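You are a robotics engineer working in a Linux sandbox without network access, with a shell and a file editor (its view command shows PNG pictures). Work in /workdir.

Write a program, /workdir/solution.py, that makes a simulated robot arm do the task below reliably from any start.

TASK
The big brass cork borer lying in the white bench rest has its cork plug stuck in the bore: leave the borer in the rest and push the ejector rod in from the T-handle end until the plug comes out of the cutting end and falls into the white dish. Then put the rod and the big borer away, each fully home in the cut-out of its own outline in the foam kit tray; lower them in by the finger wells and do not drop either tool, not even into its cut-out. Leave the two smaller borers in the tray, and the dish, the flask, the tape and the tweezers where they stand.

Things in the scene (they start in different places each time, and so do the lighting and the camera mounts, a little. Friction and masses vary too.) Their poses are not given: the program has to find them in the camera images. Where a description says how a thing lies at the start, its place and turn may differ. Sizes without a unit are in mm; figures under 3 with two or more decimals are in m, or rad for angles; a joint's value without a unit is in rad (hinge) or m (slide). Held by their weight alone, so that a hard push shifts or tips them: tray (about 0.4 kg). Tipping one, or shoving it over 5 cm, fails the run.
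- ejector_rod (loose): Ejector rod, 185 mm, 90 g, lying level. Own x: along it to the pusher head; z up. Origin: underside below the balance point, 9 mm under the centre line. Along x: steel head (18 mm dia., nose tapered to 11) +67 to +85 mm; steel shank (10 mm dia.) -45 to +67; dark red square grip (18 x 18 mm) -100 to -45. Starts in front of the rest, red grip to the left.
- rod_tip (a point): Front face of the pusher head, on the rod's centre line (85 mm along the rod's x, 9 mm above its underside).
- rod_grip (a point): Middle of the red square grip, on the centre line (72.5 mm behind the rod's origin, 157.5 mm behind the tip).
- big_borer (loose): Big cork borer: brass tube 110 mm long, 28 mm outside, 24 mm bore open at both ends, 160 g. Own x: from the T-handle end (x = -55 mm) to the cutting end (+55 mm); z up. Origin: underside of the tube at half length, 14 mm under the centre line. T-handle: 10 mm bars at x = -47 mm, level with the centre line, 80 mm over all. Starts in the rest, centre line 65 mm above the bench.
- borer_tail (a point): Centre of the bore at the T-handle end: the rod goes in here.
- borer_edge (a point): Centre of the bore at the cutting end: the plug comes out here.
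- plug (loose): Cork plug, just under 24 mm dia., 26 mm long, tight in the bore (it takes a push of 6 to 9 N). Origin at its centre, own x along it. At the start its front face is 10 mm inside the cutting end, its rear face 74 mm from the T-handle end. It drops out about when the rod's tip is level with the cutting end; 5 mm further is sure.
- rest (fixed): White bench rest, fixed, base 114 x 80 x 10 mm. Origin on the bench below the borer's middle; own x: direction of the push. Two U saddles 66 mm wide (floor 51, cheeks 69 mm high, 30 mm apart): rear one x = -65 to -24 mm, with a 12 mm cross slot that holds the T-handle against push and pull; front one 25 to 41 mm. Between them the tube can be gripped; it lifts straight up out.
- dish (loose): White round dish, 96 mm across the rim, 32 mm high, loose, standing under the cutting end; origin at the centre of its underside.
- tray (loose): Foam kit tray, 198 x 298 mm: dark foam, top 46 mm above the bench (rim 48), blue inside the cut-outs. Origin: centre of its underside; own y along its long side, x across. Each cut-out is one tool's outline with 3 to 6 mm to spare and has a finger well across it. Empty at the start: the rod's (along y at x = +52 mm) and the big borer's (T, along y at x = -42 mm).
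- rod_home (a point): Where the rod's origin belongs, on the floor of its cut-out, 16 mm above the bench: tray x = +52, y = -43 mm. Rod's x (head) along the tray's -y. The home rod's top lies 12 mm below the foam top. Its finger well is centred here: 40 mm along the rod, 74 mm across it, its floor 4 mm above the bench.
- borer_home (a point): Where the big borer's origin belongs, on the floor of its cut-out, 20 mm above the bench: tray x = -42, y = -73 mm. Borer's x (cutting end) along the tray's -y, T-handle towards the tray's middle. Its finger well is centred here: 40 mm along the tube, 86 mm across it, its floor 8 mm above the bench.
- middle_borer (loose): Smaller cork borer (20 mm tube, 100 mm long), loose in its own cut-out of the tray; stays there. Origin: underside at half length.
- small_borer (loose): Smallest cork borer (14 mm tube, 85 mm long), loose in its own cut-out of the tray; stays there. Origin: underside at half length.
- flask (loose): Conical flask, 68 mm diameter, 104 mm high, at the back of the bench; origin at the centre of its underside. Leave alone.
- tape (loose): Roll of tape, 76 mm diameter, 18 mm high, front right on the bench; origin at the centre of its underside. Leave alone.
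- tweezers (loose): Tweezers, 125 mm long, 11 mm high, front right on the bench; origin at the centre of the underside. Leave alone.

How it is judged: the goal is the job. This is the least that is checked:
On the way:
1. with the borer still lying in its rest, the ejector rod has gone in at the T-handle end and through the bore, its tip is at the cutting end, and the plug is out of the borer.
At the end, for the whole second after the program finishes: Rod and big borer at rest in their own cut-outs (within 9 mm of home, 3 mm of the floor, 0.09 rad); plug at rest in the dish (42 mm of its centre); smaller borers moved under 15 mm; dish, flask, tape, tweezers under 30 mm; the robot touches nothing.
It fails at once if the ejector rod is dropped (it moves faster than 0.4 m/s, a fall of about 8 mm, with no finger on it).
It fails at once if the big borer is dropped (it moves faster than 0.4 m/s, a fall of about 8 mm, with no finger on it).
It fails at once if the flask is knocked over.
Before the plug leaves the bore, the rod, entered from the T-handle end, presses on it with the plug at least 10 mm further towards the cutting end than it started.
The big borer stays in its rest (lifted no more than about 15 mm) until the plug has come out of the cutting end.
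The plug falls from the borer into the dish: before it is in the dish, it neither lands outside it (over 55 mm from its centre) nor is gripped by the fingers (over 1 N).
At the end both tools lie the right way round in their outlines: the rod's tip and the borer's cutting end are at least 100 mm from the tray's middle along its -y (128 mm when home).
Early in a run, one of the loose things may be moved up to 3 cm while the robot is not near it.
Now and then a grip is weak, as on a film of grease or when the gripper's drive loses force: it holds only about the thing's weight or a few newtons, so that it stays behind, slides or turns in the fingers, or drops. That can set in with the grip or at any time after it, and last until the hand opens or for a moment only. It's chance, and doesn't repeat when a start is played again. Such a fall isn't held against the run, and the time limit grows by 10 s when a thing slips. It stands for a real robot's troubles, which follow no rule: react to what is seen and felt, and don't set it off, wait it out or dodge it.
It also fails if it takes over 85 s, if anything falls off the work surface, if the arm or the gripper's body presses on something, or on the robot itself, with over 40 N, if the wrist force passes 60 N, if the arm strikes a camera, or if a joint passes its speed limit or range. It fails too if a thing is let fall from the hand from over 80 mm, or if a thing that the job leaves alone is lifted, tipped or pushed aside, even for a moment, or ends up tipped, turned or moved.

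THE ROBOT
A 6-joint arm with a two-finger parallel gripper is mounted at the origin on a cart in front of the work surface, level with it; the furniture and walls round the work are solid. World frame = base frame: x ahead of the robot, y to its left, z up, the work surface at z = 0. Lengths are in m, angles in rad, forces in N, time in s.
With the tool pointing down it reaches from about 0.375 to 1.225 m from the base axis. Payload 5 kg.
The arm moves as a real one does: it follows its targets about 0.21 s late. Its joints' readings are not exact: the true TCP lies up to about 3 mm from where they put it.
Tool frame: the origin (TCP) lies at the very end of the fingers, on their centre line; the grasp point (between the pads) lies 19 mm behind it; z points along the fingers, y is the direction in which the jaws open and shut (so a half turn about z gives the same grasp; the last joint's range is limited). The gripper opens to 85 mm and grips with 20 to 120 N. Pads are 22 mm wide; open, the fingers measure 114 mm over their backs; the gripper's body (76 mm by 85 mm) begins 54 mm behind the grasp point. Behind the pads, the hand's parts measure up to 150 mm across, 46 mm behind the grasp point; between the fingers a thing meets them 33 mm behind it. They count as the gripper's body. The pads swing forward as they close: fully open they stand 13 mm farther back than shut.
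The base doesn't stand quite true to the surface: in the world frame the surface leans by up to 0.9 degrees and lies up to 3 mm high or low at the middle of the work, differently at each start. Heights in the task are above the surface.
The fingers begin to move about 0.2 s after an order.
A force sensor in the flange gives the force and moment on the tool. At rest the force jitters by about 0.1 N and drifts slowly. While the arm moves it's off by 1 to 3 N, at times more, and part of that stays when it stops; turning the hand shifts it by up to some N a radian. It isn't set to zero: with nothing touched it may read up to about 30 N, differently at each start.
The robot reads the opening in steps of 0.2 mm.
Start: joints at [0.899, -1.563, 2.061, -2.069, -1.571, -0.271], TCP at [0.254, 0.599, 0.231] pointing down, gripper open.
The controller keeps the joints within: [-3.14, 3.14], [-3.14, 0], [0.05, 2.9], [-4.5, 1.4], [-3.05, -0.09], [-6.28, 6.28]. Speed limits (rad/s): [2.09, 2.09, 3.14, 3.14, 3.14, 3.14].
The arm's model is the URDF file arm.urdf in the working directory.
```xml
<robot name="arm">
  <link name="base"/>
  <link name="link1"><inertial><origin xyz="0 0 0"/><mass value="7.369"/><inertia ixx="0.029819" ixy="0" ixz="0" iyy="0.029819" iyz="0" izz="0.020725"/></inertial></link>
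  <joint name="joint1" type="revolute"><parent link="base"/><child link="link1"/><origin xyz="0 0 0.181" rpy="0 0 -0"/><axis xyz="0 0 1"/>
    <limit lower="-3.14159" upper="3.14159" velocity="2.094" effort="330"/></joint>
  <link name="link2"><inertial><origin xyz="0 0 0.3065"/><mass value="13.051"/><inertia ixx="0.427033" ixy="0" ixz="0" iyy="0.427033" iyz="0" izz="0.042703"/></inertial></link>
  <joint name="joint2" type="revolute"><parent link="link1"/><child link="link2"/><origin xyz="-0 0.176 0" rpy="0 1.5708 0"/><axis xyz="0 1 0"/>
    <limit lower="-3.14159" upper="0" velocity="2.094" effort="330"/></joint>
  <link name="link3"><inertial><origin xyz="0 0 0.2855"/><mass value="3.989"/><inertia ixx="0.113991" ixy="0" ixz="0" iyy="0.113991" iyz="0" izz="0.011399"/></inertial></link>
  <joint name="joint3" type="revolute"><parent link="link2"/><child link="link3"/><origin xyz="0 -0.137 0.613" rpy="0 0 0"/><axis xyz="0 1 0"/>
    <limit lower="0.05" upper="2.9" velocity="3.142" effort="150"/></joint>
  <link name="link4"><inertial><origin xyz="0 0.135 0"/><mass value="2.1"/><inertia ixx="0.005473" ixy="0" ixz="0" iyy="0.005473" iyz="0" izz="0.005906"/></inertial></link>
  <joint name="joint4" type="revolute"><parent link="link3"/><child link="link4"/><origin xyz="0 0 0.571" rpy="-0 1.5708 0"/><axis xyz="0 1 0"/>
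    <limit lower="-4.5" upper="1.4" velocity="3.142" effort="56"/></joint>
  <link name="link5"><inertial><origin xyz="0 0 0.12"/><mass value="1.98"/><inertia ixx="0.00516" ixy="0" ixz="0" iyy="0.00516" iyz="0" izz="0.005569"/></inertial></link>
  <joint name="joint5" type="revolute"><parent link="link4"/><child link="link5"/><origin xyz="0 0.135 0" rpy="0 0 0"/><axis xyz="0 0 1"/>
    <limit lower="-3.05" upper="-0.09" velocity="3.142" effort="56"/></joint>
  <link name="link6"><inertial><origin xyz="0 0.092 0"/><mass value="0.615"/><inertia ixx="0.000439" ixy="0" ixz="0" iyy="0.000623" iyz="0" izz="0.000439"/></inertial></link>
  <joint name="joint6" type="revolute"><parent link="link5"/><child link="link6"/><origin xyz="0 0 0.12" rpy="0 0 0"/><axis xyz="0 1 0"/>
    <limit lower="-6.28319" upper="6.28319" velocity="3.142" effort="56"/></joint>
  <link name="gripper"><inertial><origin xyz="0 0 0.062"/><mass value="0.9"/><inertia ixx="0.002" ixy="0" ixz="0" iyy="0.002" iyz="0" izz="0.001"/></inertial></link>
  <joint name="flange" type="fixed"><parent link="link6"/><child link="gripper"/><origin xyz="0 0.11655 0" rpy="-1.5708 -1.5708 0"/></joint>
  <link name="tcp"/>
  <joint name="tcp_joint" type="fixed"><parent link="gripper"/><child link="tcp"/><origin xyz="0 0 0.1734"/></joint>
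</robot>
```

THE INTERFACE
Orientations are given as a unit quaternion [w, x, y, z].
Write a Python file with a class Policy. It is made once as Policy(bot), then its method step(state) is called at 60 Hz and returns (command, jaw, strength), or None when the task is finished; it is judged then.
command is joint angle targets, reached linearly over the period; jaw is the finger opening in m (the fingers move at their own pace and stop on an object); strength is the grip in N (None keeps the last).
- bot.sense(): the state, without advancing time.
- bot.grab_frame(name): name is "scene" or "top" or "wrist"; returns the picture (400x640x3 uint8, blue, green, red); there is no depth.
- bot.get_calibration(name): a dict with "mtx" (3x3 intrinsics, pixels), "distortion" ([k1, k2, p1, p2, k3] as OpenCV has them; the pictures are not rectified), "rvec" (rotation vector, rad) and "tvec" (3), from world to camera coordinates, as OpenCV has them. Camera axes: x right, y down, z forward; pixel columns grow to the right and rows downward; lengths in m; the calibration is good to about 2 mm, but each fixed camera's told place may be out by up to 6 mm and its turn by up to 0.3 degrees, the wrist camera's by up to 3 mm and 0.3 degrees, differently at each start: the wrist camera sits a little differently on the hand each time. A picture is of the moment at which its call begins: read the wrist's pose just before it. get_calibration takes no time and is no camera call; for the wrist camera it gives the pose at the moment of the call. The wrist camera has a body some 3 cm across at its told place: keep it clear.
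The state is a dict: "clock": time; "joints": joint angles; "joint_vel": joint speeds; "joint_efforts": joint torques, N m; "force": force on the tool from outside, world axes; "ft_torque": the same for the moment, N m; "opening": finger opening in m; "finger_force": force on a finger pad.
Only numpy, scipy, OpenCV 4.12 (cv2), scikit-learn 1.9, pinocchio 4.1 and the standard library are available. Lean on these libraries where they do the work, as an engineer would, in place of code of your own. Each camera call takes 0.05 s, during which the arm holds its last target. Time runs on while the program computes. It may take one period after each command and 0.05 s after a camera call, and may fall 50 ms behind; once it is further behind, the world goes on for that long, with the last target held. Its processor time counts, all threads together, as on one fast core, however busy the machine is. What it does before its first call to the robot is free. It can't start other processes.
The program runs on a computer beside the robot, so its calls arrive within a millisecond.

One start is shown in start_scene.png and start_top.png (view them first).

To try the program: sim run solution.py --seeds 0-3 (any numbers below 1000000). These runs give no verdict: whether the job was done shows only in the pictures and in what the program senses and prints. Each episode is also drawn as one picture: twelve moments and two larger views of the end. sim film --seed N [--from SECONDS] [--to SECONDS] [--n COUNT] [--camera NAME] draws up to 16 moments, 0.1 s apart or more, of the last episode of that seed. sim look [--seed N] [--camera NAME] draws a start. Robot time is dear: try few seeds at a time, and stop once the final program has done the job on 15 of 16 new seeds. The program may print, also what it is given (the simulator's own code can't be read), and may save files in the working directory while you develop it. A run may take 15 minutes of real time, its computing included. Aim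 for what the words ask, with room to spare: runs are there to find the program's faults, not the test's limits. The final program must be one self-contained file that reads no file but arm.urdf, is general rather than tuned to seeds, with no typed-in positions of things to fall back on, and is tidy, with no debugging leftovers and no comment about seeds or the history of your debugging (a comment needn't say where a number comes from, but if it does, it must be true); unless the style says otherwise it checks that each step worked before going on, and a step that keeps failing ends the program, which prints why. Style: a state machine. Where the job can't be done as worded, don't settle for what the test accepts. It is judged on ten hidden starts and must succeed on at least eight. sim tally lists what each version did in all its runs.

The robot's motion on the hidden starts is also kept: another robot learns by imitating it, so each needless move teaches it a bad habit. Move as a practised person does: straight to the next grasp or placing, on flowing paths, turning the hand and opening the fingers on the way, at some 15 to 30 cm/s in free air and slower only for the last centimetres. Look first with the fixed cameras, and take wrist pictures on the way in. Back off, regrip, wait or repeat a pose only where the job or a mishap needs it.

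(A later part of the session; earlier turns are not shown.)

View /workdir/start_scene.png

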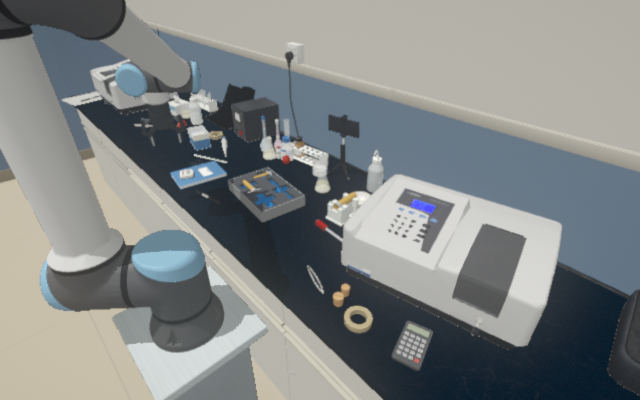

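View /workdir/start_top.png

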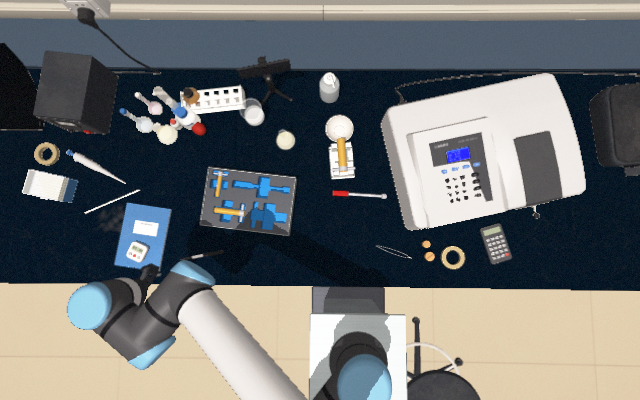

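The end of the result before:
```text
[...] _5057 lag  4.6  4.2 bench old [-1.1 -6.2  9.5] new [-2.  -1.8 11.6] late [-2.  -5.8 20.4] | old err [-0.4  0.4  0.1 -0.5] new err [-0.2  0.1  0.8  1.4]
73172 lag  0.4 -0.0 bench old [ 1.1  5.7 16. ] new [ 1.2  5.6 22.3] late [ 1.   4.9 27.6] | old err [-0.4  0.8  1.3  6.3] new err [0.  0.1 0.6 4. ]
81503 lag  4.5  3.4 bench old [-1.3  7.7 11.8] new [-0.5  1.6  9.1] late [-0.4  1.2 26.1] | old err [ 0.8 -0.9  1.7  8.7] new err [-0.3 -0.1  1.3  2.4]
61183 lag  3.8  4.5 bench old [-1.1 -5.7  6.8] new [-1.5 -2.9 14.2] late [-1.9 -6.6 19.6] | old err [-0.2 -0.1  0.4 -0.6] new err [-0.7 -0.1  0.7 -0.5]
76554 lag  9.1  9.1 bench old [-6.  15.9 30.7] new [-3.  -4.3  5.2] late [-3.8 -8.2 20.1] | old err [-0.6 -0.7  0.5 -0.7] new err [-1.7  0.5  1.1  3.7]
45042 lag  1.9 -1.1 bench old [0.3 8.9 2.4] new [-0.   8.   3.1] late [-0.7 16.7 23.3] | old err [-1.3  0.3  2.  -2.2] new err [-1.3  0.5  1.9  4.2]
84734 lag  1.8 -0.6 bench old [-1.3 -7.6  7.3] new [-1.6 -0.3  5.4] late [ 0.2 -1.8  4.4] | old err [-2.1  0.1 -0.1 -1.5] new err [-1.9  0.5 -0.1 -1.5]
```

```bash
cd /workdir; cat > dev/ba.py <<'E'
from dev.ev import *
from scipy.optimize import least_squares
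from scipy.sparse import lil_matrix
names=['15799','31650','7341','53638','61322','69579','73172','45042','23703']
keys={}
def key(p,r):
    if p is TRAY: return ('x',r[0],r[1]<-100 and r[0]>10) if abs(r[4])>.5 else ('y',r[1],r[0]>10)
    if p is None: return ('pad',)
    return (p.name,int(r[6]),'side',r[0]>68) if abs(r[3])>.9 else (p.name,int(r[6]),'end',r[0])
runs=[]
for n in names:
    L,P=load(n);s,i0=online(P);obs=[]
    late=scene(P[-1]);bp=[p for p in P if p[4]=='pick' and .04<p[1]['opening']<.045]
    # late copies of tray and borer
    import copy;t=copy.deepcopy(s);t.put(TRAY,late.pose(TRAY),.003);t.mean[12:14]=0;t.put(BORER,s.pose(BORER),.003)
    items=[(1,None,0)]+[(i,p,0) for i in range(2,i0) for p in (TRAY,ROD)]
    first_b=min([i for i,p in enumerate(P) if p[4]=='pick' and .024<p[1]['opening']<.029 and p[1]['finger_force']>5]+[len(P)])
    for i,p in enumerate(P):
        if p[4]=='stow' and p[1]['finger_force']>5:items.append((i,TRAY,1))
        if i<first_b and (p[4]=='push' or (p[4]=='pick' and .04<p[1]['opening']<.045)):items.append((i,BORER,1))
    def vw(i):
        v=view(P[i])
        if P[i][4]=='stow':v.hide_held_tool()
        return v
    for i,p,l in items:
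        if l and P[i][0]=='wrist' and t.in_sight(vw(i),p):t.refine(vw(i),p)
    for i,p,l in items:
        if P[i][0]!='wrist':continue
        v=vw(i);sc=t if l else s
        T=inverse(sc.camera(v))@sc.pose(p) if p else sc.hand_in_camera(v)
        e,nn,o,sd=find_edges(v,(p.edges if p else pad_edges)(inverse(T)[:3,3]/MM),T,4,2*max(s.mean[30],0) if p else 0,None if p else 330)
        if len(e)<25:continue
        obs.append((v,p,l,e,nn,v.project(apply(T,e[:,:3]*MM))+nn*o[:,None],sd,np.array([keys.setdefault(key(p,r),len(keys)) for r in e])))
    runs.append((s,np.r_[s.mean,t.mean[9:12],t.mean[19:22]],obs))
K=len(keys);N=37
sd0=np.r_[[1.5e-3]*3,[.002]*3,.003,.008,.008,[1,1,1,1e-4,5e-4]*3,[1]*6,.004,[1]*6]
def res(run,x,d):
    s,x0,obs=run;m0=x0.copy();m0[:9]=0;m0[[12,13,17,18,22,23,30]]=0,0,0,0,.051,0,.002
    out=[(x-m0)/sd0*1.0];xl=x[:31].copy();xl[9:12]=x[31:34];xl[19:22]=x[34:37]
    for v,p,l,e,n,m,sd,k in obs:
        z=xl if l else x[:31];P=e[:,:3].copy()
        if p is not None:P[:,0]+=e[:,4]*d[k];P[:,1]-=e[:,3]*d[k]
        if p is TRAY:P[:,2]+=np.where(P[:,2]==BLUE_TOP,d[K],d[K+1])
        T=inverse(s.camera(v,z))@s.pose(p,z) if p else s.hand_in_camera(v,z)
        out.append(np.sum((v.project(apply(T,P*MM))-m)*n,1)/sd**2)
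    return np.concatenate(out)
X=[r[1].copy() for r in runs];d=np.zeros(K+2)
for free in (0,1):
  for it in range(6):
    H=np.zeros((N*len(runs)+K+2,)*2);g=np.zeros(len(H));allr=[]
    for j,(run,x) in enumerate(zip(runs,X)):
        r=res(run,x,d);J=np.array([(res(run,x+1e-6*u,d)-r)/1e-6 for u in np.eye(N)]+[(res(run,x,d+1e-3*u)-r)/1e-3 for u in np.eye(K+2)]).T
        w=1/(1+(r/.4)**2);w[:N]=1;ix=np.r_[j*N:j*N+N,len(H)-K-2:len(H)];H[np.ix_(ix,ix)]+=(J.T*w)@J;g[ix]+=(J.T*w)@r;allr.append(r[N:])
    pw=np.r_[np.ones(K)*.5,.1,.1] if free else np.ones(K+2)*1e9
    H[-K-2:,-K-2:]+=np.diag(pw);g[-K-2:]+=pw*d
    st=-np.linalg.solve(H,g);d=d+st[-K-2:];X=[x+st[j*N:j*N+N] for j,x in enumerate(X)]
  print('median',np.median(abs(np.concatenate(allr))))
  A=np.array([np.r_[x[:9],x[30]]*1e3 for x in X]);print(np.round(A,1),'\nmean',A.mean(0))
cnt=np.bincount(np.concatenate([o[-1] for r in runs for o in r[2]]))
for k in sorted(keys,key=str):print(*k,cnt[keys[k]],round(d[keys[k]],2))
print('blue,foam',d[K:])
E
time python -m dev.ba
```

```text
median 0.16125272662467188
[[-0.8  0.7  1.   1.1  0.7 -0.1 -2.9  4.3 -9.1  1.4]
 [-1.8 -1.2  0.4 -0.   2.3  1.6  2.7  8.6  4.8  2. ]
 [ 1.5 -0.5 -0.1  1.  -0.5 -0.1 -0.3 -1.5 15.3  1.1]
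 [ 0.8  0.7  0.5  2.5 -2.4  2.5  2.5 11.5 -1.8  0.7]
 [-0.3  1.9 -1.8  0.7 -1.9  1.6  1.7 -0.9 10.5  1.2]
 [-1.4  0.   2.   0.7 -0.6  1.3  2.7  3.4 15.8  1. ]
 [ 1.3 -0.7 -1.8 -0.7  0.2  0.5  1.1  5.8 14.   1.5]
 [-1.4  2.9 -0.6  0.2  0.2 -2.1 -0.2 11.7  7.3  0. ]
 [-0.6 -1.5 -0.9  0.1 -3.  -1.2 -1.1 10.6  3.7  5.1]] 
mean [-0.29  0.25 -0.13  0.62 -0.55  0.43  0.7   5.95  6.72  1.57]
median 0.10911209726140787
[[-0.8  0.6  1.1  1.6  1.5  1.7 -2.1  2.3 -9.6  0.6]
 [-1.8 -1.1  0.4  0.8  3.2  2.9  3.7  5.8  3.3  0.9]
 [ 1.5 -0.5  0.1  1.1  0.3  1.4  0.4 -3.5 15.3  0.8]
 [ 0.8  0.7  0.6  2.7 -2.6  3.   2.8 11.1 -3.7  0.8]
 [-0.3  1.8 -1.6  0.2 -1.1  1.9  2.3 -2.2  9.9  1. ]
 [-1.3 -0.   2.2  0.6 -0.1  2.3  3.3  1.8 13.6  0.8]
 [ 1.2 -0.7 -1.8  0.5  1.4  2.3  2.   3.  13.3  0.8]
 [-1.4  3.  -0.6  0.7  0.6 -2.3  0.5 10.   5.7 -0.9]
 [-0.6 -1.5 -0.7 -0.1 -2.5 -1.9 -0.3  7.7  1.8  4.5]] 
mean [-0.3   0.25 -0.04  0.9   0.07  1.28  1.41  4.    5.52  1.03]
borer 1 end -39.5 363 -0.13
borer 1 end 55.0 90 -0.28
borer 1 side False 1329 -0.22
pad 639 0.0
rod 0 end -46.1 64 0.12
rod 0 end -48.1 200 0.05
rod 0 end -96.9 191 -0.0
rod 0 side False 893 -0.1
rod 3 side False 1200 -0.09
x -24.5 False 406 0.01
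x -59.5 False 497 -0.11
x -85.0 False 399 0.84
x -86.0 False 85 -0.25
x 1.0 False 295 1.0
x 15.0 False 163 -0.07
x 2.0 False 62 -0.04
x 39.0 False 139 -0.02
x 39.0 True 43 -0.42
x 43.5 False 136 0.04
x 60.5 False 190 -0.11
x 65.0 False 139 -0.1
x 65.0 True 66 -0.66
x 89.0 False 116 -0.12
y -12.0 False 215 -0.09
y -133.0 True 103 -0.14
y -134.0 False 310 -0.17
y -17.5 False 273 -0.08
y -23.0 True 136 -0.07
y -34.5 False 279 -0.01
y -53.0 False 357 0.0
y -63.0 True 182 -0.06
y -93.0 False 398 -0.12
y 62.0 True 44 -0.22
blue,foam [-0.25 -0.13]

real	0m27.441s
user	1m0.677s
sys	0m0.779s
```

```bash
cd /workdir; python - <<'E'
from dev.ed import Ed
e=Ed()
e.rep("(39, 65, -133, -108)","(39.5, 64.5, -133, -108)");e.rep("(-85, 1, -93, -53)","(-86, 2, -93, -53)")
e.rep("46.0, 34.5","46.0, 34.4")
e.rep("flank(eye, side, *span, 14, 14, BRASS)","flank(eye, side, *span, 13.8, 14, BRASS)")
e.rep("arc(eye, 1, 55, 12.5, 14, BRASS)","arc(eye, 1, 54.8, 12.5, 14, BRASS)")
e.rep("# The rod's and the big borer's cut-outs as rectangles x0, x1, y0, y1.","# The rod's and the big borer's cut-outs as they appear in pictures: rectangles x0, x1, y0, y1.")
e.rep('''            if self.rest is None:
                yield
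                self.scene.track(view, TRAY)
                if self.scene.sure(ROD):
                    yield from self.measure_rest()
''','''            yield
            if self.rest is None:
                self.scene.track(view, TRAY)
                if self.scene.sure(ROD):
                    yield from self.measure_rest()
            elif not self.plug_out:
                self.scene.refine(view, BORER)
''')
e.save()
E
python -m dev.ev
```

```text
15799 lag  0.7  0.4 bench old [-2.4  2.7 -9.1] new [ -2.5   1.2 -10.2] late [ -2.3   3.1 -13.4] | old err [-0.7 -0.3 -0.4 -1.4] new err [-1.  -0.3 -0.4 -0.3]
23703 lag  4.0  4.1 bench old [-1.3 14.2  1.8] new [-1.2  6.1  4. ] late [-0.2 10.6 -1.5] | old err [ 0.  -1.1  0.1 -5. ] new err [-0.5 -0.4 -0.9  0.6]
31650 lag  0.7  0.4 bench old [ 2.9 10.2  5.3] new [3.1 8.9 0.8] late [3.9 6.4 1.2] | old err [-0.6 -0.3 -0.4 -3.9] new err [-0.5 -0.1 -0.1 -2.7]
_7341 lag  1.8  0.4 bench old [ 0.3 -2.8 13.5] new [ 0.7 -4.7  4.5] late [ 0.4 -2.  14.4] | old err [-0.8  0.1  0.  -7.9] new err [-0.9  0.7  1.3 -6.2]
53638 lag  0.2  0.3 bench old [ 2.7 10.2  2. ] new [ 1.8 10.9 -0.8] late [ 2.1 13.7 -2.8] | old err [-0.9  2.6 -1.  -2.4] new err [-0.4  2.1 -0.7  0.3]
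61322 lag -0.7  0.5 bench old [ 2.5 -3.3 14.6] new [ 1.9 -3.5 10.7] late [ 1.8 -0.1  8.5] | old err [-1.3  1.  -0.7  0.2] new err [-0.2  0.1 -0.5  4.1]
69579 lag  0.9  0.1 bench old [ 3.4  1.7 14.9] new [2.3 4.8 8.7] late [ 3.2  1.6 12.2] | old err [-0.8  0.9 -0.4 -2.5] new err [-1.7 -1.   1.1 -1. ]
_5057 lag  4.9  4.6 bench old [-1.1 -6.2  9.5] new [-2.4 -1.2  9.2] late [-1.9 -4.5 12.3] | old err [-0.6  0.3 -0.3 -1.7] new err [-0.1  0.2  0.5 -0.5]
73172 lag  0.5  0.4 bench old [ 1.1  5.7 16. ] new [ 1.3  4.6 12.3] late [ 1.8  5.3 10.3] | old err [-0.8  0.5 -0.7  1.7] new err [-0.4 -0.1 -0.3  1.3]
81503 lag  4.4  4.1 bench old [-1.3  7.7 11.8] new [-1.2 -0.8  5.7] late [-0.4  0.   6.2] | old err [ 0.4 -1.2  0.2  5.9] new err [-0.2 -0.3 -0.1  0.2]
61183 lag  4.4  4.9 bench old [-1.1 -5.7  6.8] new [-2.1 -2.4  9.6] late [-1.9 -5.  12.6] | old err [-0.4 -0.2  0.1 -2. ] new err [-0.6  0.   0.5 -1.8]
76554 lag  9.5  9.4 bench old [-6.  15.9 30.7] new [-3.3 -5.2  0.3] late [-3.2 -7.  -2.4] | old err [-1.  -1.  -0.8 -4.7] new err [-2.1  0.4 -0.1 -1. ]
45042 lag  2.0  0.3 bench old [0.3 8.9 2.4] new [-0.1  6.3 -0.2] late [-0.1 13.   2.3] | old err [-1.5  0.2 -0.6 -6.1] new err [-1.4  0.3 -0.5 -0.7]
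84734 lag  1.7 -0.0 bench old [-1.3 -7.6  7.3] new [-1.6 -0.4  6. ] late [  0.4  -8.1 -10.2] | old err [-2.4 -0.1 -1.4 -5. ] new err [-2.1  0.3 -1.4 -5. ]
```

```bash
cd /workdir; python - <<'E'
from dev.ed import Ed
e=Ed()
e.rep("0.066, 0.116","0.066, 0.117")
e.rep('''        offset = (inverse(self.hand) @ self.grasp_pose(grasp))[:3, 3]
''','''        offset = (inverse(self.hand) @ self.grasp_pose(grasp))[:3, 3]
''')
e.rep("elif abs(offset[0]) < 0.1 and np.abs(offset[1:]).max() < 0.006:","elif np.all(np.abs(offset) < (0.1, 0.006, 0.016)):")
e.rep('''        if slide > 2 * MM or sink > 2.5 * MM or dip > 0.09:
            self.take_up(change)
''','''        self.shifts.append(change)
        steady = np.median(self.shifts, axis=0)
        if np.any(np.abs(steady[[0, 2, 3]]) > (2 * MM, 2.5 * MM, 0.09)):
            self.take_up(steady)
''')
e.rep('''        slide, _, sink, dip, _ = np.abs(change)
        if slide > 5 * MM or sink > 6 * MM or dip > 0.16:
            return False
''','')
e.rep('''        if change is None:
            return False
        self.shifts''','''        if change is None or np.any(np.abs(change[[0, 2, 3]]) > (5 * MM, 6 * MM, 0.16)):
            return False
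        self.shifts''')
e.rep("        self.doubts = 0                #","        self.shifts = deque(maxlen=3)  # its last measured shifts in the hand\n        self.doubts = 0                #")
e.rep("        self.held_on_closing = self.held\n","        self.held_on_closing = self.held\n        self.shifts.extend(np.zeros((3, 5)))\n")
e.save()
E
sed -n '/^# -* job/,$p' solution.py
```

```bash
cd /workdir; rm -rf data/lock*; echo "borer:0.004:3 borer:0.10:-0.1 rod:0.12:3 borer:0.26:3" > dev/modes.txt; time sim run dev/inj.py --seeds 11,13,14,15
```

```text
# --------------------------------------------------------------------- job

FAST, BRISK, GENTLE, CAREFUL, TOUCH = 0.28, 0.15, 0.08, 0.04, 0.007     # m/s
RAMP = 0.3
SERVO_LEAD = 0.12          # the targets run this far ahead to offset the arm's lag
CARRY_HEIGHT = 0.10        # of the fingertips: clears the borer in its rest
LOOK_HEIGHT = 0.20

ROD_TIP, ROD_AXIS = 0.085, 0.009
BORER_TAIL, BORER_AXIS, BORER_IN_REST = -0.055, 0.014, 0.051
REST_REAR, REST_HALF_WIDTH, REST_TOP = -0.065, 0.033, 0.069
TRAY_HALF_SIZE = np.array([0.099, 0.149])
KNUCKLE_ROOM = 0.055       # the hand needs this much to each side at the rest's height
# Depths of the rod's tip in the bore.
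STAND_OFF, ENTERED, STAYS_IN, NEAR_PLUG, THROUGH = -0.024, 0.008, 0.035, 0.066, 0.117
HOMES = {ROD: frame((0.052, -0.043, 0.016), (0, 0, -np.pi / 2)),
         BORER: frame((-0.042, -0.073, 0.020), (0, 0, -np.pi / 2))}


@dataclass(frozen=True)
class Grasp:
    tool: Part
    along: float           # where the pads sit on the tool's x axis
    axis: float            # height of the tool's centre line
    depth: float           # how far the fingertips reach below the centre line
    width: float
    opening: float
    strength: float

    @property
    def centre(self):
        return frame((self.along, 0, self.axis))

    def hand(self, roll=0.0):
        """The hand's pose in the tool's frame, rolled about the centre line."""
        depth = self.depth - 0.018 * abs(roll)
        return self.centre @ frame(turn=(roll, 0, 0)) @ frame((0, 0, -depth)) @ DOWN


BY_GRIP = Grasp(ROD, -0.0725, ROD_AXIS, 0.0075, 0.018, 0.029, 90)
BY_SHANK = Grasp(ROD, 0.0, ROD_AXIS, 0.008, 0.010, 0.026, 40)
BY_TUBE = Grasp(BORER, -0.003, BORER_AXIS, 0.012, 0.028, 0.042, 45)
GRIP_TO_TIP = ROD_TIP - BY_GRIP.along


class State(Enum):
    SURVEY = auto()        # find everything with the top camera
    PICK = auto()          # take the tool that the job needs next
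    PUSH = auto()          # drive the rod through the bore
    REGRIP = auto()        # let a slipped rod rest in the bore, to take it again
    WITHDRAW = auto()      # draw the rod out of the bore
    SET_DOWN = auto()      # lay the held tool down, to take it again
    STOW = auto()          # lower the held tool into its cut-out
    FIND = auto()          # look for a tool whose place is in doubt
    DONE = auto()


class Mishap(Exception):
    """A step went wrong in a way that can be put right."""


class Bump(Mishap):
    """The hand or the tool ran into something."""


class Failure(Exception):
    """The job cannot go on."""


class Policy:
    MAX_VISITS = 7         # to one state with one tool

    def __init__(self, bot):
        self.bot = bot
        self.arm = Arm()
        self.scene = Scene()
        self.routine = self.run()
        self.sensed = self.joints = self.path = None
        self.forces = deque(maxlen=6)
        self.jaw, self.strength = 0.085, BY_GRIP.strength
        self.ahead = 0.0               # extra lead that bridges a camera call
        self.next_picture = 0.0
        self.start_pose = None
        self.first_top = None          # the top picture at the start
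        self.rest = None               # the borer's pose in its rest
        self.rod_start = None

        self.tool = ROD                # the tool being worked with
        self.grasp = None              # how it is held, if it is
        self.held = None               # its pose in the hand
        self.held_on_closing = None
        self.held_as_seen = None       # the same, as the camera saw it then
        self.picked_at = None          # the hand's pose on closing
        self.slipped = False           # whether it may sit askew in the fingers
        self.shifts = deque(maxlen=3)  # its last measured shifts in the hand
        self.doubts = 0                # pictures in a row that did not show it in place
        self.plug_out = False

    def step(self, state):
        self.sensed = state
        self.forces.append(np.array(state["force"]))
        try:
            next(self.routine)
        except StopIteration:
            return None
        time = self.now + PERIOD + self.ahead
        point, later = self.path.at(time), self.path.at(time + 0.01)
        self.joints = self.arm.solve(to_pose(point + SERVO_LEAD * (later - point) / 0.01), self.joints)
        return self.joints, self.jaw, self.strength

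    def run(self):
        """The state machine: each handler works its step and names the next state."""
        handlers = {State.SURVEY: self.survey, State.PICK: self.pick, State.PUSH: self.push,
                    State.REGRIP: self.regrip, State.WITHDRAW: self.withdraw,
                    State.SET_DOWN: self.set_down, State.STOW: self.stow, State.FIND: self.find}
        state, visits, trouble = State.SURVEY, Counter(), "none"
        try:
            while state is not State.DONE:
                visits[state, self.tool] += 1
                if visits[state, self.tool] > self.MAX_VISITS:
                    raise Failure(f"it keeps failing (last trouble: {trouble})")
                try:
                    state = yield from handlers[state]()
                except Mishap as mishap:
                    trouble = str(mishap)
                    print(f"{self.now:.1f} s, {state.name}: {trouble}")
                    state = yield from self.recover(mishap)
            print(f"Done at {self.now:.1f} s: plug in the dish, rod and borer home.")
        except Failure as failure:
            print(f"Gave up in {state.name} with the {self.tool.name}: {failure}")

    # ---- states

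    def survey(self):
        self.joints = np.array(self.sensed["joints"])
        self.path = Path(to_point(self.hand))
        self.start_pose = self.hand
        top = self.first_top = self.picture("top")
        middle = self.bench_point(top)
        tray = self.spot(top, TRAY, middle, 0.36, 0.7)
        rod = self.spot(top, ROD, middle @ frame(turn=(0, 0, -np.pi / 2)), 0.3, 1.0)
        borer = self.spot(top, BORER, raised(middle, BORER_IN_REST), 0.3, 0.7,
                          ignore=lambda points: self.over_tray(points, tray))
        self.scene.middle[:2] = np.mean([tray, rod, borer], axis=0)[:2, 3]
        for part, pose in ((TRAY, tray), (ROD, rod), (BORER, borer)):
            self.scene.put(part, pose, spread=10 * MM)
        self.scene.rough = {TRAY, ROD}
        if not self.scene.calibrate(self.picture("wrist")):
            print("The finger pads were not seen: using the camera's mount as told.")
        yield
        return State.PICK

    def pick(self):
        in_bore = self.tool is ROD and self.rod_in_bore()
        if self.tool is BORER:
            grasp = BY_TUBE
        else:
            grasp = BY_SHANK if self.plug_out and not in_bore else BY_GRIP

        offset = (inverse(self.hand) @ self.grasp_pose(grasp))[:3, 3]
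        if in_bore and self.scene.level[ROD]:
            yield from self.reach_into_bore()
        elif np.all(np.abs(offset) < (0.1, 0.006, 0.016)):
            yield from self.slide_to(grasp)
        else:
            yield from self.reach_for(grasp)
        if not (yield from self.close_on(grasp)):
            print(f"{self.now:.1f} s, PICK: no firm grip on the {grasp.tool.name}")
            return State.PICK

        if grasp is BY_GRIP:
            return State.WITHDRAW if self.plug_out else State.PUSH
        # A rod that has tumbled may be rolled onto a corner of its grip; the bench lays it flat.
        return State.SET_DOWN if grasp is BY_SHANK and not self.scene.level[ROD] else State.STOW

    def push(self):
        self.rest = self.scene.pose(BORER)
        if not self.rod_in_bore():
            ready = self.hand_at_depth(STAND_OFF)
            lift = max(ready[2, 3] - self.goal[2, 3], 0.03)
            yield from self.move(raised(self.goal, lift), BRISK, look=self.watch_grip)
            yield from self.move(ready, FAST, pivot=GRIP_TO_TIP, ramp=0.4, overlap=0.3,
                                 look=self.watch_grip)
        else:
            yield from self.move(self.hand_at_depth(self.depth() - 0.003), CAREFUL, overlap=0.1)
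        for depth, speed, limit in ((ENTERED, CAREFUL, 10), (NEAR_PLUG, 0.11, 14)):
            if depth > self.depth() + 0.005:
                yield from self.move(self.hand_at_depth(depth), speed, limit=limit, look=self.watch_grip)

        for extra in (0.0, 0.002, 0.004):
            yield from self.move(lambda: self.hand_at_depth(THROUGH + extra), CAREFUL, overlap=0,
                                 limit=25, look=self.watch_grip, every=0.2)
            yield from self.settle()
            top = self.picture("top")
            if self.plug_in_dish(top):
                self.plug_out = True
                self.scene.track(top, TRAY)
                return State.WITHDRAW
        raise Failure("the rod is through the bore, but no plug is seen in the dish")

    def regrip(self):
        """Lower the rod until it lies in the bore by itself, let go, and see how deep it is."""
        if self.grasp is not None:
            lying = self.lying_in_bore(self.depth())
            yield from self.move(lying @ inverse(self.held), CAREFUL, overlap=0)
            yield from self.release(lying)
        yield from self.open_fingers(BY_GRIP.opening + 0.007)
        if not self.discover_in_bore(self.picture("wrist")):
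            raise Mishap("the rod does not lie in the bore")
        return State.PICK

    def withdraw(self):
        yield from self.move(self.hand_at_depth(STAND_OFF), BRISK, overlap=0.2, limit=20)
        return State.SET_DOWN

    def set_down(self):
        """Lay the tool back where it lay flat if the hand is still there, else on the bench."""
        view = yield from self.glance()
        if not self.grip_is_sound(view):
            self.follow_slip(view)
        if self.scene.level[self.tool] and np.linalg.norm((self.hand - self.picked_at)[:2, 3]) < 0.006:
            place = self.picked_at @ self.held_on_closing @ inverse(self.held)
        else:
            place = self.free_place() @ inverse(self.held)
            height = self.goal[2, 3]
            if self.grasp is not BY_GRIP and height < CARRY_HEIGHT:
                height = self.bench_height(self.goal) + CARRY_HEIGHT
                yield from self.move(raised(self.goal, height - self.goal[2, 3]), BRISK)
            pivot = GRIP_TO_TIP if self.grasp is BY_GRIP else 0.0
            yield from self.move(raised(place, height - place[2, 3]), FAST, pivot=pivot,
                                 ramp=0.4, overlap=0.3)
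        yield from self.lower(place, 0.11)
        yield from self.release(place @ self.held)
        return State.PICK

    def stow(self):
        def home(height=0.0):
            return raised(self.scene.pose(TRAY) @ HOMES[self.tool] @ inverse(self.held), height)

        def look(view):
            self.watch_grip(view)
            view.hide_held_tool()
            if self.scene.in_sight(view, TRAY):
                self.scene.refine(view, TRAY)

        self.scene.put(TRAY, self.scene.pose(TRAY), spread=3 * MM)
        carry = max(self.bench_height(self.goal) + CARRY_HEIGHT, self.goal[2, 3] + 0.03)
        yield from self.move(raised(self.goal, carry - self.goal[2, 3]),
                             0.22 if self.tool is ROD else 0.1, look=self.watch_grip)
        yield from self.move(lambda: home(carry - home()[2, 3]), FAST, ramp=0.4, overlap=0.35, look=look)
        yield from self.move(lambda: home(0.034), BRISK, look=look, every=0.2)
        if not self.scene.sure(TRAY):
            yield from self.find_tray()
            return State.STOW
        yield from self.lower(home(), GENTLE)
        yield from self.release(home() @ self.held)

        yield from self.move(raised(self.goal, carry + 0.01 - self.goal[2, 3]), 0.2, overlap=0.35)
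        view = yield from self.glance()
        if not self.lies_at_home(view):
            raise Mishap(f"the {self.tool.name} is not seated in its cut-out")
        return (yield from self.next_tool())

    def next_tool(self):
        if self.tool is ROD:
            self.tool = BORER
            return State.PICK
        yield from self.settle()
        return State.DONE

    def find(self):
        """Look down on where the tool was last; failing that, ask the top camera."""
        guess = self.scene.pose(self.tool)
        for _ in range(2):
            view = yield from self.hover_over(guess)
            if self.discover(view, guess, 0.15):
                if self.plug_out and self.lies_at_home(view):
                    return (yield from self.next_tool())
                return State.PICK
            yield from self.move(self.start_pose, FAST, overlap=0)
            top = self.picture("top")
            if not self.discover(top, guess, 0.35):
                break
            guess = self.scene.pose(self.tool)
        raise Failure("it is nowhere to be seen")

    def recover(self, mishap):
        """Stop, and choose the state that puts a mishap right."""
        if isinstance(mishap, Bump):
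            back = self.hand - to_pose(self.path.at(self.now + 0.1))
            self.halt(self.hand)
            away = 0.006 * back[:3, 3] / max(np.linalg.norm(back[:3, 3]), 1e-6)
            self.path.add(self.now, frame(away) @ self.goal, GENTLE, 0.1)
        else:
            self.halt(to_pose(self.path.at(self.now)))
        yield from self.wait(0.3)

        if self.grasp is None:
            return State.FIND
        depth = self.depth() if self.held_in_bore() else None
        if not self.tool_in_fingers():
            self.scene.put(self.tool, self.hand @ self.held)
            self.grasp = None
            return State.REGRIP if depth is not None and depth > STAYS_IN else State.FIND
        view = self.picture("wrist")
        if not self.grip_is_sound(view):
            self.follow_slip(view)
        if depth is None:
            return State.SET_DOWN
        return State.REGRIP if self.slipped and not self.plug_out and depth > NEAR_PLUG else State.WITHDRAW

    # ---- picking and placing

    def grasp_pose(self, grasp, height=0.0):
        """The hand's pose for a grasp, leaning away from the rest if that is too near."""
        tool, roll = self.scene.pose(grasp.tool), 0.0
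        if grasp.tool is ROD and not self.rod_in_bore():
            gap = self.gap_to_rest(tool @ grasp.centre)
            roll = np.sign(gap) * np.clip((KNUCKLE_ROOM - abs(gap)) / (REST_TOP - ROD_AXIS), 0.0, 0.5)
        hand = tool @ grasp.hand(roll)
        return raised(hand, height + max(self.bench_height(hand) + 0.5 * MM - hand[2, 3], 0.0))

    def gap_to_rest(self, pose):
        """Signed distance along the pose's y to the rear of the rest, where that is abreast."""
        rest = self.scene.pose(BORER) if self.rest is None else self.rest
        rear = np.linspace((REST_REAR, -REST_HALF_WIDTH, 0), (REST_REAR, REST_HALF_WIDTH, 0), 12)
        local = apply(inverse(pose) @ rest, rear)
        return min(local[np.abs(local[:, 0]) < 0.028, 1], key=abs, default=1.0)
< truncated lines 329-399 >
...sp.tool) @ grasp.centre
        self.held = (frame((lying[0, 3], 0, lying[2, 3])) @ DOWN
                     @ frame(turn=(0, np.arcsin(lying[2, 0]), 0)) @ inverse(grasp.centre))
        self.held_as_seen = self.held
        change = self.shift_in_hand(self.picture("wrist"), (2 * MM, 1.5 * MM, 0.3 * MM, 0.003, 0.02))
        if change is not None:
            self.held_as_seen = self.shifted(self.held, change)
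            self.held = self.shifted(self.held, change * [1, 0, 0, 0, 0])
        self.held_on_closing = self.held
        self.shifts.extend(np.zeros((3, 5)))
        self.next_picture = self.now + 0.3
        return True

    def lower(self, pose, speed):
        """Lower the held tool until it is felt to touch down at about the given hand pose.

        A tool that has slipped may touch early with one end, and has to be pressed flat.
        """
        if self.slipped:
            self.strength = 25
            yield from self.move(raised(pose, 8 * MM), GENTLE, overlap=0.1, limit=16)
        else:
            yield from self.move(raised(pose, 2 * MM), speed, overlap=0.08, limit=16)
        end = self.path.add(self.now, raised(pose, -3.5 * MM), TOUCH, 0.1)
        free = np.mean(self.forces, axis=0)[2]
        while self.now < end:
            yield
            nearly_down = self.hand[2, 3] < pose[2, 3] + 2 * MM
            if self.sensed["force"][2] - free > (3.5 if nearly_down else 10):
                self.halt(self.hand)
                break

    def release(self, lying):
        """Open the fingers on a tool that now lies at the given pose."""
        opening, self.grasp = self.grasp.opening, None
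        self.scene.put(self.tool, lying, spread=3 * MM)
        yield from self.open_fingers(opening)

    def open_fingers(self, opening):
        self.jaw = opening
        deadline = self.now + 1.0
        while self.sensed["opening"] < self.jaw - 0.003:
            if self.now > deadline:
                raise Failure("the fingers do not open")
            yield

    def free_place(self):
        """Where the rod lay at first, swung about its tip to give the hand room."""
        tray = self.scene.pose(TRAY)
        for turn in np.arange(0, 1.0, 0.05):
            place = (self.rod_start @ frame((ROD_TIP, 0, 0), (0, 0, turn)) @ frame((-ROD_TIP, 0, 0)))
            gaps = [abs(self.gap_to_rest(place @ grasp.centre)) for grasp in (BY_GRIP, BY_SHANK)]
            rear_end = apply(place, [(-0.11, -0.015, 0), (-0.11, 0.015, 0)])
            if min(gaps) > KNUCKLE_ROOM + 0.005 and not self.over_tray(rear_end, tray).any():
                break
        return raised(place, self.bench_height(place) - place[2, 3])

    def hand_at_depth(self, depth):
        """The hand's pose that has the rod on the bore's axis, its tip `depth` inside."""
        rod = self.rest @ frame((BORER_TAIL + depth - ROD_TIP, 0, BORER_AXIS - ROD_AXIS))
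        return rod @ inverse(self.held)

    def lying_in_bore(self, depth):
        """The rod's pose when let go: its shank on the bore's mouth, its head against the wall."""
        head = 0.0025 if depth < ROD_TIP else -0.0025
        rise = (head + 0.0065) / (depth - 0.007)
        return (self.rest @ frame((BORER_TAIL + depth - 0.007, 0, BORER_AXIS + head), (0, -rise, 0))
                @ frame((0.007 - ROD_TIP, 0, -ROD_AXIS)))

    def tip_in_rest(self):
        rod = self.scene.pose(ROD) if self.grasp is None else self.hand @ self.held
        return apply(inverse(self.rest) @ rod, (ROD_TIP, 0, ROD_AXIS)) - (BORER_TAIL, 0, BORER_AXIS)

    def depth(self):
        return self.tip_in_rest()[0]

    def rod_in_bore(self):
        if self.rest is None:
            return False
        depth, *aside = self.tip_in_rest()
        return -0.018 < depth < 0.14 and np.linalg.norm(aside) < 0.014

    def held_in_bore(self):
        return self.grasp is BY_GRIP and self.rod_in_bore()

    def head_in_bore(self):
        return self.held_in_bore() and self.depth() > 0.012

    # ---- watching the held tool

    def tool_in_fingers(self):
        return self.sensed["opening"] > 0.004

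    def shifted(self, held, change):
        """A pose in the hand after a shift (x, y, z, pitch, turn) about the grasp's centre."""
        centre = self.grasp.centre
        return held @ centre @ frame(change[:3], (0, *change[3:])) @ inverse(centre)

    def shift_in_hand(self, view, spread, reach=14):
        """How the tool has shifted since the fingers closed; None if it is not seen there."""
        hand = self.scene.hand_in_camera(view)
        change, _, edges = fit_edges(
            view, grip_edges if self.head_in_bore() else self.tool.edges,
            lambda change: hand @ self.shifted(self.held_as_seen, change),
            np.zeros(5), np.diag(np.square(spread)), (reach, 6, 3))
        ends = np.abs(edges[:, 4]) > 0.7
        return change if len(edges) >= 10 and ends.sum() >= 3 else None

    def grip_is_sound(self, view):
        """Whether the tool is still held well enough to go on; small shifts are taken up."""
        if self.head_in_bore():
            change = self.shift_in_hand(view, (4 * MM, 0.2 * MM, 0.5 * MM, 0.005, 0.002))
            return change is not None and abs(change[0]) < 2.5 * MM
        if self.grasp is BY_GRIP:
            change = self.shift_in_hand(view, (0.1 * MM, 0.3 * MM, 0.3 * MM, 0.04, 0.004))
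            return change is not None and abs(change[3] * GRIP_TO_TIP - change[2]) < 3.5 * MM
        change = self.shift_in_hand(view, (4 * MM, 0.2 * MM, 2 * MM, 0.04, 0.002))
        if change is None or np.any(np.abs(change[[0, 2, 3]]) > (5 * MM, 6 * MM, 0.16)):
            return False
        self.shifts.append(change)
        steady = np.median(self.shifts, axis=0)
        if np.any(np.abs(steady[[0, 2, 3]]) > (2 * MM, 2.5 * MM, 0.09)):
            self.take_up(steady)
        return True

    def watch_grip(self, view):
        self.doubts = 0 if self.grip_is_sound(view) else self.doubts + 1
        if self.doubts > 1:
            raise Mishap(f"the {self.tool.name} has moved in the fingers")
        if self.doubts:
            self.next_picture = self.now

    def follow_slip(self, view):
        """Take up a large slip, as far as the picture shows it."""
        if self.head_in_bore():
            depth = self.depth_in_picture(view)
            unslipped = self.depth() - (inverse(self.held_on_closing) @ self.held)[0, 3]
            change = None if depth is None else np.array([depth - unslipped, 0, 0, 0, 0])
        else:
            change = self.shift_in_hand(view, (15 * MM, 0.2 * MM, 2 * MM, 0.15, 0.002), reach=60)
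        self.take_up(np.zeros(5) if change is None else change)

    def take_up(self, change):
        """Follow a shift along the tool and down between the pads; a dip goes on touching down."""
        self.slipped = True
        self.held = self.shifted(self.held_on_closing, change * [1, 0, 1, 0, 0])

    # ---- looking

    def picture(self, camera):
        before = self.sensed["joints"] - View.TICK * np.asarray(self.sensed["joint_vel"])
        hands = (self.hand, self.arm.forward(before)) if camera == "wrist" else ()
        calibration = self.bot.get_calibration(camera)
        view = View(self.bot.grab_frame(camera), calibration, *hands)
        self.sensed = self.bot.sense()
        return view

    def glance(self, camera="wrist"):
        """A picture on the move; the target is led so that the arm does not falter."""
        self.ahead = 0.025
        yield
        self.ahead = 0.0
        return self.picture(camera)

    @staticmethod
    def bench_point(view):
        """Where a fixed camera's axis meets the bench."""
        eye, axis = view.camera[:3, 3], view.camera[:3, 2]
        return frame(eye - axis * eye[2] / axis[2])

    @staticmethod
    def over_tray(points, tray):
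        return np.all(np.abs(apply(inverse(tray), points)[..., :2]) < TRAY_HALF_SIZE, axis=-1)

    def bench_height(self, pose):
        return apply(self.scene.bench(), (pose[0, 3], pose[1, 3], 0))[2]

    def spot(self, top, part, guess, reach, turn, ignore=None):
        score, pose = search(top, top.camera, part, guess, reach, turn, ignore)
        if score < GOOD_MATCH:
            raise Failure(f"the top camera does not show the {part.name}")
        return pose

    def find_tray(self):
        """Rise with the held tool until the wrist camera shows enough of the tray to match it."""
        print(f"{self.now:.1f} s, STOW: the tray is not where it was expected")
        view = yield from self.hover_over(self.scene.pose(TRAY) @ frame((0, -0.05, 0), (0, 0, -np.pi / 2)))
        view.hide_held_tool()
        score, pose = search(view, self.scene.camera(view), TRAY, self.scene.pose(TRAY), 0.06, 0.3)
        if score < 0.3:
            raise Failure("the tray is nowhere to be seen")
        self.scene.put(TRAY, pose)

    def plug_in_dish(self, top):
        """Whether there is cork in the white dish, other than where a stuck plug would stand out."""
        cell = 2 * MM
        points = grid(frame((0.09, 0, BORER_AXIS)), 40, cell)
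        plan = top.sample(top.project(apply(inverse(self.scene.camera(top)) @ self.rest, points)))
        x, y = points[..., 0], points[..., 1]
        cork = plan @ CHANNELS[BRASS] > 0.25 * (plan[..., 2] + 30)
        white = np.argwhere((plan.min(axis=-1) > 120) & (x > 0.055) & ~cork)
        if len(white) < 100:
            return False
        dish = cv2.fillConvexPoly(np.zeros(cork.shape, np.uint8),
                                  cv2.convexHull(white[:, ::-1].astype(np.int32)), 1)
        fallen = cork & (dish > 0) & ((x > 0.083) | (np.abs(y) > 0.018))
        return fallen.sum() * cell ** 2 > (8 * MM) ** 2

    def lies_at_home(self, view):
        home = self.scene.pose(TRAY) @ HOMES[self.tool]
        camera = inverse(self.scene.camera(view))
        error, _, edges = fit_edges(
            view, self.tool.edges, lambda error: camera @ home @ frame(error[:3], (0, *error[3:])),
            np.zeros(5), np.diag(np.square([4 * MM, 4 * MM, 4 * MM, 0.05, 0.05])),
            exposure=self.scene.exposure)
        return len(edges) >= 25 and np.all(np.abs(error) < [8 * MM, 6 * MM, 5 * MM, 0.08, 0.08])

    def hover_over(self, pose):
        """Rise, bring a pose into the middle of the wrist picture and take one."""
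        height = self.bench_height(pose) + LOOK_HEIGHT
        if self.goal[2, 3] < CARRY_HEIGHT:
            yield from self.move(raised(self.goal, 0.13 - self.goal[2, 3]), 0.2)
        above = frame((pose[0, 3], pose[1, 3], height), (0, 0, heading(pose))) @ frame((-0.03, 0, 0))
        yield from self.move(above @ DOWN, FAST, overlap=0)
        yield from self.settle()
        return self.picture("wrist")

    def depth_in_picture(self, view):
        """How deep a rod lies in the bore, from where its grip meets the shank; None if it does not."""
        depths = np.arange(STAYS_IN, THROUGH + 0.01, MM)
        along = np.arange(-64.5, -35.0)
        points = np.column_stack([along * MM, 0 * along, np.full(len(along), ROD_AXIS + 0.005)])
        camera = inverse(self.scene.camera(view))
        pixels = view.project(np.array([apply(camera @ self.lying_in_bore(depth), points)
                                        for depth in depths]))
        red = colour_mask(view.sample(pixels), RED, MM)
        scores = red[:, along < -45].mean(axis=1) - red[:, along > -45].mean(axis=1)
        return depths[scores.argmax()] if scores.max() > 0.6 else None

    def discover_in_bore(self, view):
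        depth = self.depth_in_picture(view)
        if depth is not None:
            self.scene.put(ROD, self.lying_in_bore(depth))
        return depth is not None

    def discover(self, view, guess, reach):
        """Search a picture for the tool at each height at which it may have come to lie."""
        if self.tool is ROD and self.rest is not None and self.discover_in_bore(view):
            return True
        tray, tool = self.scene.pose(TRAY), self.tool
        camera = self.scene.camera(view)

        def small_borers(points):
            return self.over_tray(points, tray) & (apply(inverse(tray), points)[..., 1] > 0.005)

        flat = self.scene.bench() @ frame((guess[0, 3], guess[1, 3], 0), (0, 0, heading(guess)))
        score, pose = max((search(view, camera, tool, raised(flat, height), reach, np.pi,
                                  small_borers if tool is BORER else None)
                           for height in (0.0, 0.022, 0.048)), key=lambda found: found[0])
        if score < 0.4:
            return False
        # The T-handle does not show against the white rest, so there the borer can match end for end.
        if (tool is BORER and np.linalg.norm((pose - self.rest)[:3, 3]) < 0.035
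                and pose[:3, 0] @ self.rest[:3, 0] < 0):
            pose = pose @ frame((BRASS_START * MM - BORER_TAIL, 0, 0), (0, 0, np.pi))
        self.scene.put(tool, pose, level=False)
        if view.hand is not None:
            self.scene.refine(view, tool)
        return True

    # ---- moving

    @property
    def now(self):
        return self.sensed["clock"]

    @property
    def hand(self):
        return self.arm.forward(self.sensed["joints"])

    @property
    def goal(self):
        return to_pose(self.path.goal)

    def halt(self, pose):
        self.path = Path(to_point(pose))

    def wait(self, seconds):
        end = self.now + seconds
        while self.now < end:
            yield

    def settle(self):
        yield from self.wait(self.path.end + 0.12 - self.now)

    def move(self, target, speed, ramp=RAMP, overlap=RAMP, pivot=0.0, limit=28.0, look=None, every=0.3):
        """Start a stroke and follow it until `overlap` seconds before its end.

        `target` is a hand pose, or a function giving one that is asked again
        after each picture. `look` gets a wrist picture `every` so many seconds
        and may be a generator, to spread its work. A change of force above
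        `limit`, or the loss of the held tool, raises a mishap.
        """
        aim = target if callable(target) else lambda: target
        end = self.path.add(self.now, aim(), speed, ramp, pivot)
        free = np.mean(self.forces, axis=0)
        while self.now < end - overlap - PERIOD:
            if look and self.now >= self.next_picture:
                self.next_picture = self.now + every
                view = yield from self.glance()
                yield from look(view) or ()
                if callable(target):
                    large = np.linalg.norm((aim() - self.goal)[:3, 3]) > 5 * MM
                    corrected = self.path.add(self.now, aim(), BRISK, 0.2)
                    end = max(end, corrected) if large else end
            yield
            if np.linalg.norm(self.sensed["force"] - free) > limit:
                raise Bump("ran into something")
            if self.grasp is not None and not self.tool_in_fingers():
                raise Mishap(f"the {self.tool.name} has left the fingers")
```

```text
seed 11: ran (29.21 s, 0.16 s of it while the program computed)
  peaks (forces smoothed over 0.04 s; joint_speed as a share of its limit): {'wrist_N': 17.97, 'joint_speed': 0.61}
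  printed:
    MODE borer:0.004:3
    0.00 survey rod sc 
    /workdir/data/run_1799221313_39802
    0.22 pick rod sc 
      grasp [518.34 198.93  -1.93] [-1.5 -0.   0. ] bench -3.4
    3.67 push rod sc [-1.11 -1.43 -1.54  0.31 -1.33 -0.61 -3.55 -4.62  0.7 ]
      rest [640.96 100.82  47.96] 169.90718331495182 top [ 0.41 -2.79  0.25  2.37 -0.07  2.01  9.  ]
    8.63 withdraw rod sc 
    9.67 set_down rod sc 
      touch dz 0.42
    12.23 pick rod sc 
      grasp [506.63 123.78  -2.32] [-1.3 -0.   0. ] bench -3.3
    13.53 stow rod sc 
      13.72 weak True 23.6
      touch dz -0.03
      16.53 weak False 21.2
    17.32 pick borer sc 
      borer in rest frame [ 1.38 -1.89 -0.58] 18.570582457455526
      grasp [639.7   98.63  49.39] [ 0.19 -0.    0.  ] bench -3.6
    19.63 stow borer sc 
      19.88 INJECT
      20.10 weak True 2.4
      20.60 inhand None
      20.68 inhand None
    20.7 s, STOW: the borer has moved in the fingers
    20.98 find borer sc 
      21.00 weak False 0.0
    21.88 pick borer sc 
      borer in rest frame [-0.43 -0.98 -0.7 ] 6.66604398633837
      grasp [637.76  99.25  49.27] [ 0.18 -0.    0.  ] bench -3.7
    23.54 stow borer sc 
      25.12 inhand [  0.15   0.18   2.14 -13.06   0.87]
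      25.43 inhand [  0.04   0.13   1.32 -22.62   0.81]
      touch dz -1.62
    Done at 27.9 s: plug in the dish, rod and borer home.
seed 13: ran (24.82 s, 0.09 s of it while the program computed)
  peaks (forces smoothed over 0.04 s; joint_speed as a share of its limit): {'wrist_N': 14.18, 'joint_speed': 0.61}
  printed:
    MODE borer:0.10:-0.1
    0.00 survey rod sc 
    /workdir/data/run_1799221313_63848
    0.21 pick rod sc 
      grasp [453.47 137.1    3.28] [-1.64 -0.    0.01] bench 1.7
    3.66 push rod sc [-1.74 -0.04  1.25 -0.77 -2.19 -0.46  0.73 -1.7  10.28]
      rest [649.78  21.3   50.92] 33.37497690364276 top [ 1.15  1.98 -3.25 -2.35  0.54 -0.54  0.41]
    8.62 withdraw rod sc 
    9.66 set_down rod sc 
      touch dz 0.81
    12.31 pick rod sc 
      grasp [449.04  64.62   3.28] [-1.64 -0.    0.01] bench 2.3
    13.59 stow rod sc 
      touch dz 1.47
    17.07 pick borer sc 
      borer in rest frame [ 0.59  0.01 -0.57] 5.95808265235298
      grasp [647.39  21.21  52.39] [0.04 0.   0.01] bench -0.6
    19.41 stow borer sc 
      20.48 INJECT
      20.71 weak True 6.7
      touch dz 0.17
      22.39 weak False 3.6
    Done at 23.5 s: plug in the dish, rod and borer home.
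seed 14: ran (37.22 s, 0.23 s of it while the program computed)
  peaks (forces smoothed over 0.04 s; joint_speed as a share of its limit): {'wrist_N': 11.6, 'joint_speed': 0.61}
  printed:
    MODE rod:0.12:3
    0.00 survey rod sc 
    /workdir/data/run_1799221314_71164
    0.27 pick rod sc 
      grasp [570.96 120.95   1.14] [-1.55 -0.01 -0.  ] bench -0.4
    3.78 push rod sc [-1.37 -0.72 -0.22  0.21  0.36  0.26 -0.72 -6.2  -1.11]
      rest [675.94   1.75  51.46] 43.163257569576245 top [ 2.08 -0.25 -0.17  0.33  2.5   1.33  1.64]
    8.75 withdraw rod sc 
    9.78 set_down rod sc 
      touch dz 0.22
    12.30 pick rod sc 
      grasp [551.35  45.45   0.63] [-1.31 -0.01  0.  ] bench -0.4
    13.60 stow rod sc 
      14.53 INJECT
      14.80 weak True 9.6
      14.88 inhand [-0.04  0.11 -2.38 14.11 -0.39]
      15.20 inhand None
      15.28 inhand None
    15.3 s, STOW: the rod has moved in the fingers
    15.60 find rod sc 
      15.62 weak False 0.0
    16.50 pick rod sc 
      grasp [546.83 206.05  23.95] [-1.44  0.3   0.04] bench -0.7
    19.77 set_down rod sc 
      touch dz 1.25
    23.73 pick rod sc 
      grasp [551.58  45.48   0.95] [-1.3  -0.   -0.01] bench -0.0
    24.63 stow rod sc 
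      touch dz -0.73
    28.67 pick borer sc 
      borer in rest frame [ 0.78 -1.13  1.33] 2.1023578533886105
      grasp [673.77   0.54  54.78] [ 0.05 -0.01 -0.  ] bench 1.7
    31.33 stow borer sc 
      33.22 inhand None
      touch dz 0.04
    Done at 35.9 s: plug in the dish, rod and borer home.
seed 15: ran (24.4 s, 0.08 s of it while the program computed)
  peaks (forces smoothed over 0.04 s; joint_speed as a share of its limit): {'wrist_N': 17.04, 'joint_speed': 0.59}
  printed:
    MODE borer:0.26:3
    0.00 survey rod sc 
    /workdir/data/run_1799221319_87760
    0.20 pick rod sc 
      grasp [428.6  147.71   0.16] [-1.43  0.    0.  ] bench -1.3
    3.67 push rod sc [ 2.01  0.9   1.57  2.43  0.47 -1.4  -1.76  3.32  4.73]
      rest [669.15 105.47  48.4 ] 9.369116639337873 top [ 1.32 -0.27  2.71 -0.6   1.41 -0.9  10.21]
    8.43 withdraw rod sc 
    9.47 set_down rod sc 
      touch dz -0.11
    12.07 pick rod sc 
      grasp [439.25  75.84  -0.2 ] [-1.43  0.    0.01] bench -1.2
    13.37 stow rod sc 
      13.73 inhand [ 0.21 -0.03 -0.34 22.11 -1.  ]
      14.05 inhand [ 0.4  -0.09 -1.28 24.44 -0.96]
      14.35 inhand [ 0.34 -0.08 -1.39 22.1  -0.98]
      14.67 inhand [ 0.35 -0.07 -1.41 22.49 -0.93]
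      15.28 inhand [ 2.15 -0.04 -1.38 14.98 -0.81]
      touch dz 2.71
    16.82 pick borer sc 
      borer in rest frame [ 1.87 -2.91 -0.44] 11.06851470608305
      grasp [668.06 102.5   49.96] [0.02 0.01 0.01] bench -3.0
    19.00 stow borer sc 
      touch dz -0.83
    Done at 23.1 s: plug in the dish, rod and borer home.
seed 11 drawn, picture: /workdir/pics/film_37_11.png
seed 13 drawn, picture: /workdir/pics/film_37_13.png
seed 14 drawn, picture: /workdir/pics/film_37_14.png
seed 15 drawn, picture: /workdir/pics/film_37_15.png
4 run

real	4m31.043s
user	0m0.069s
sys	0m0.026s
```

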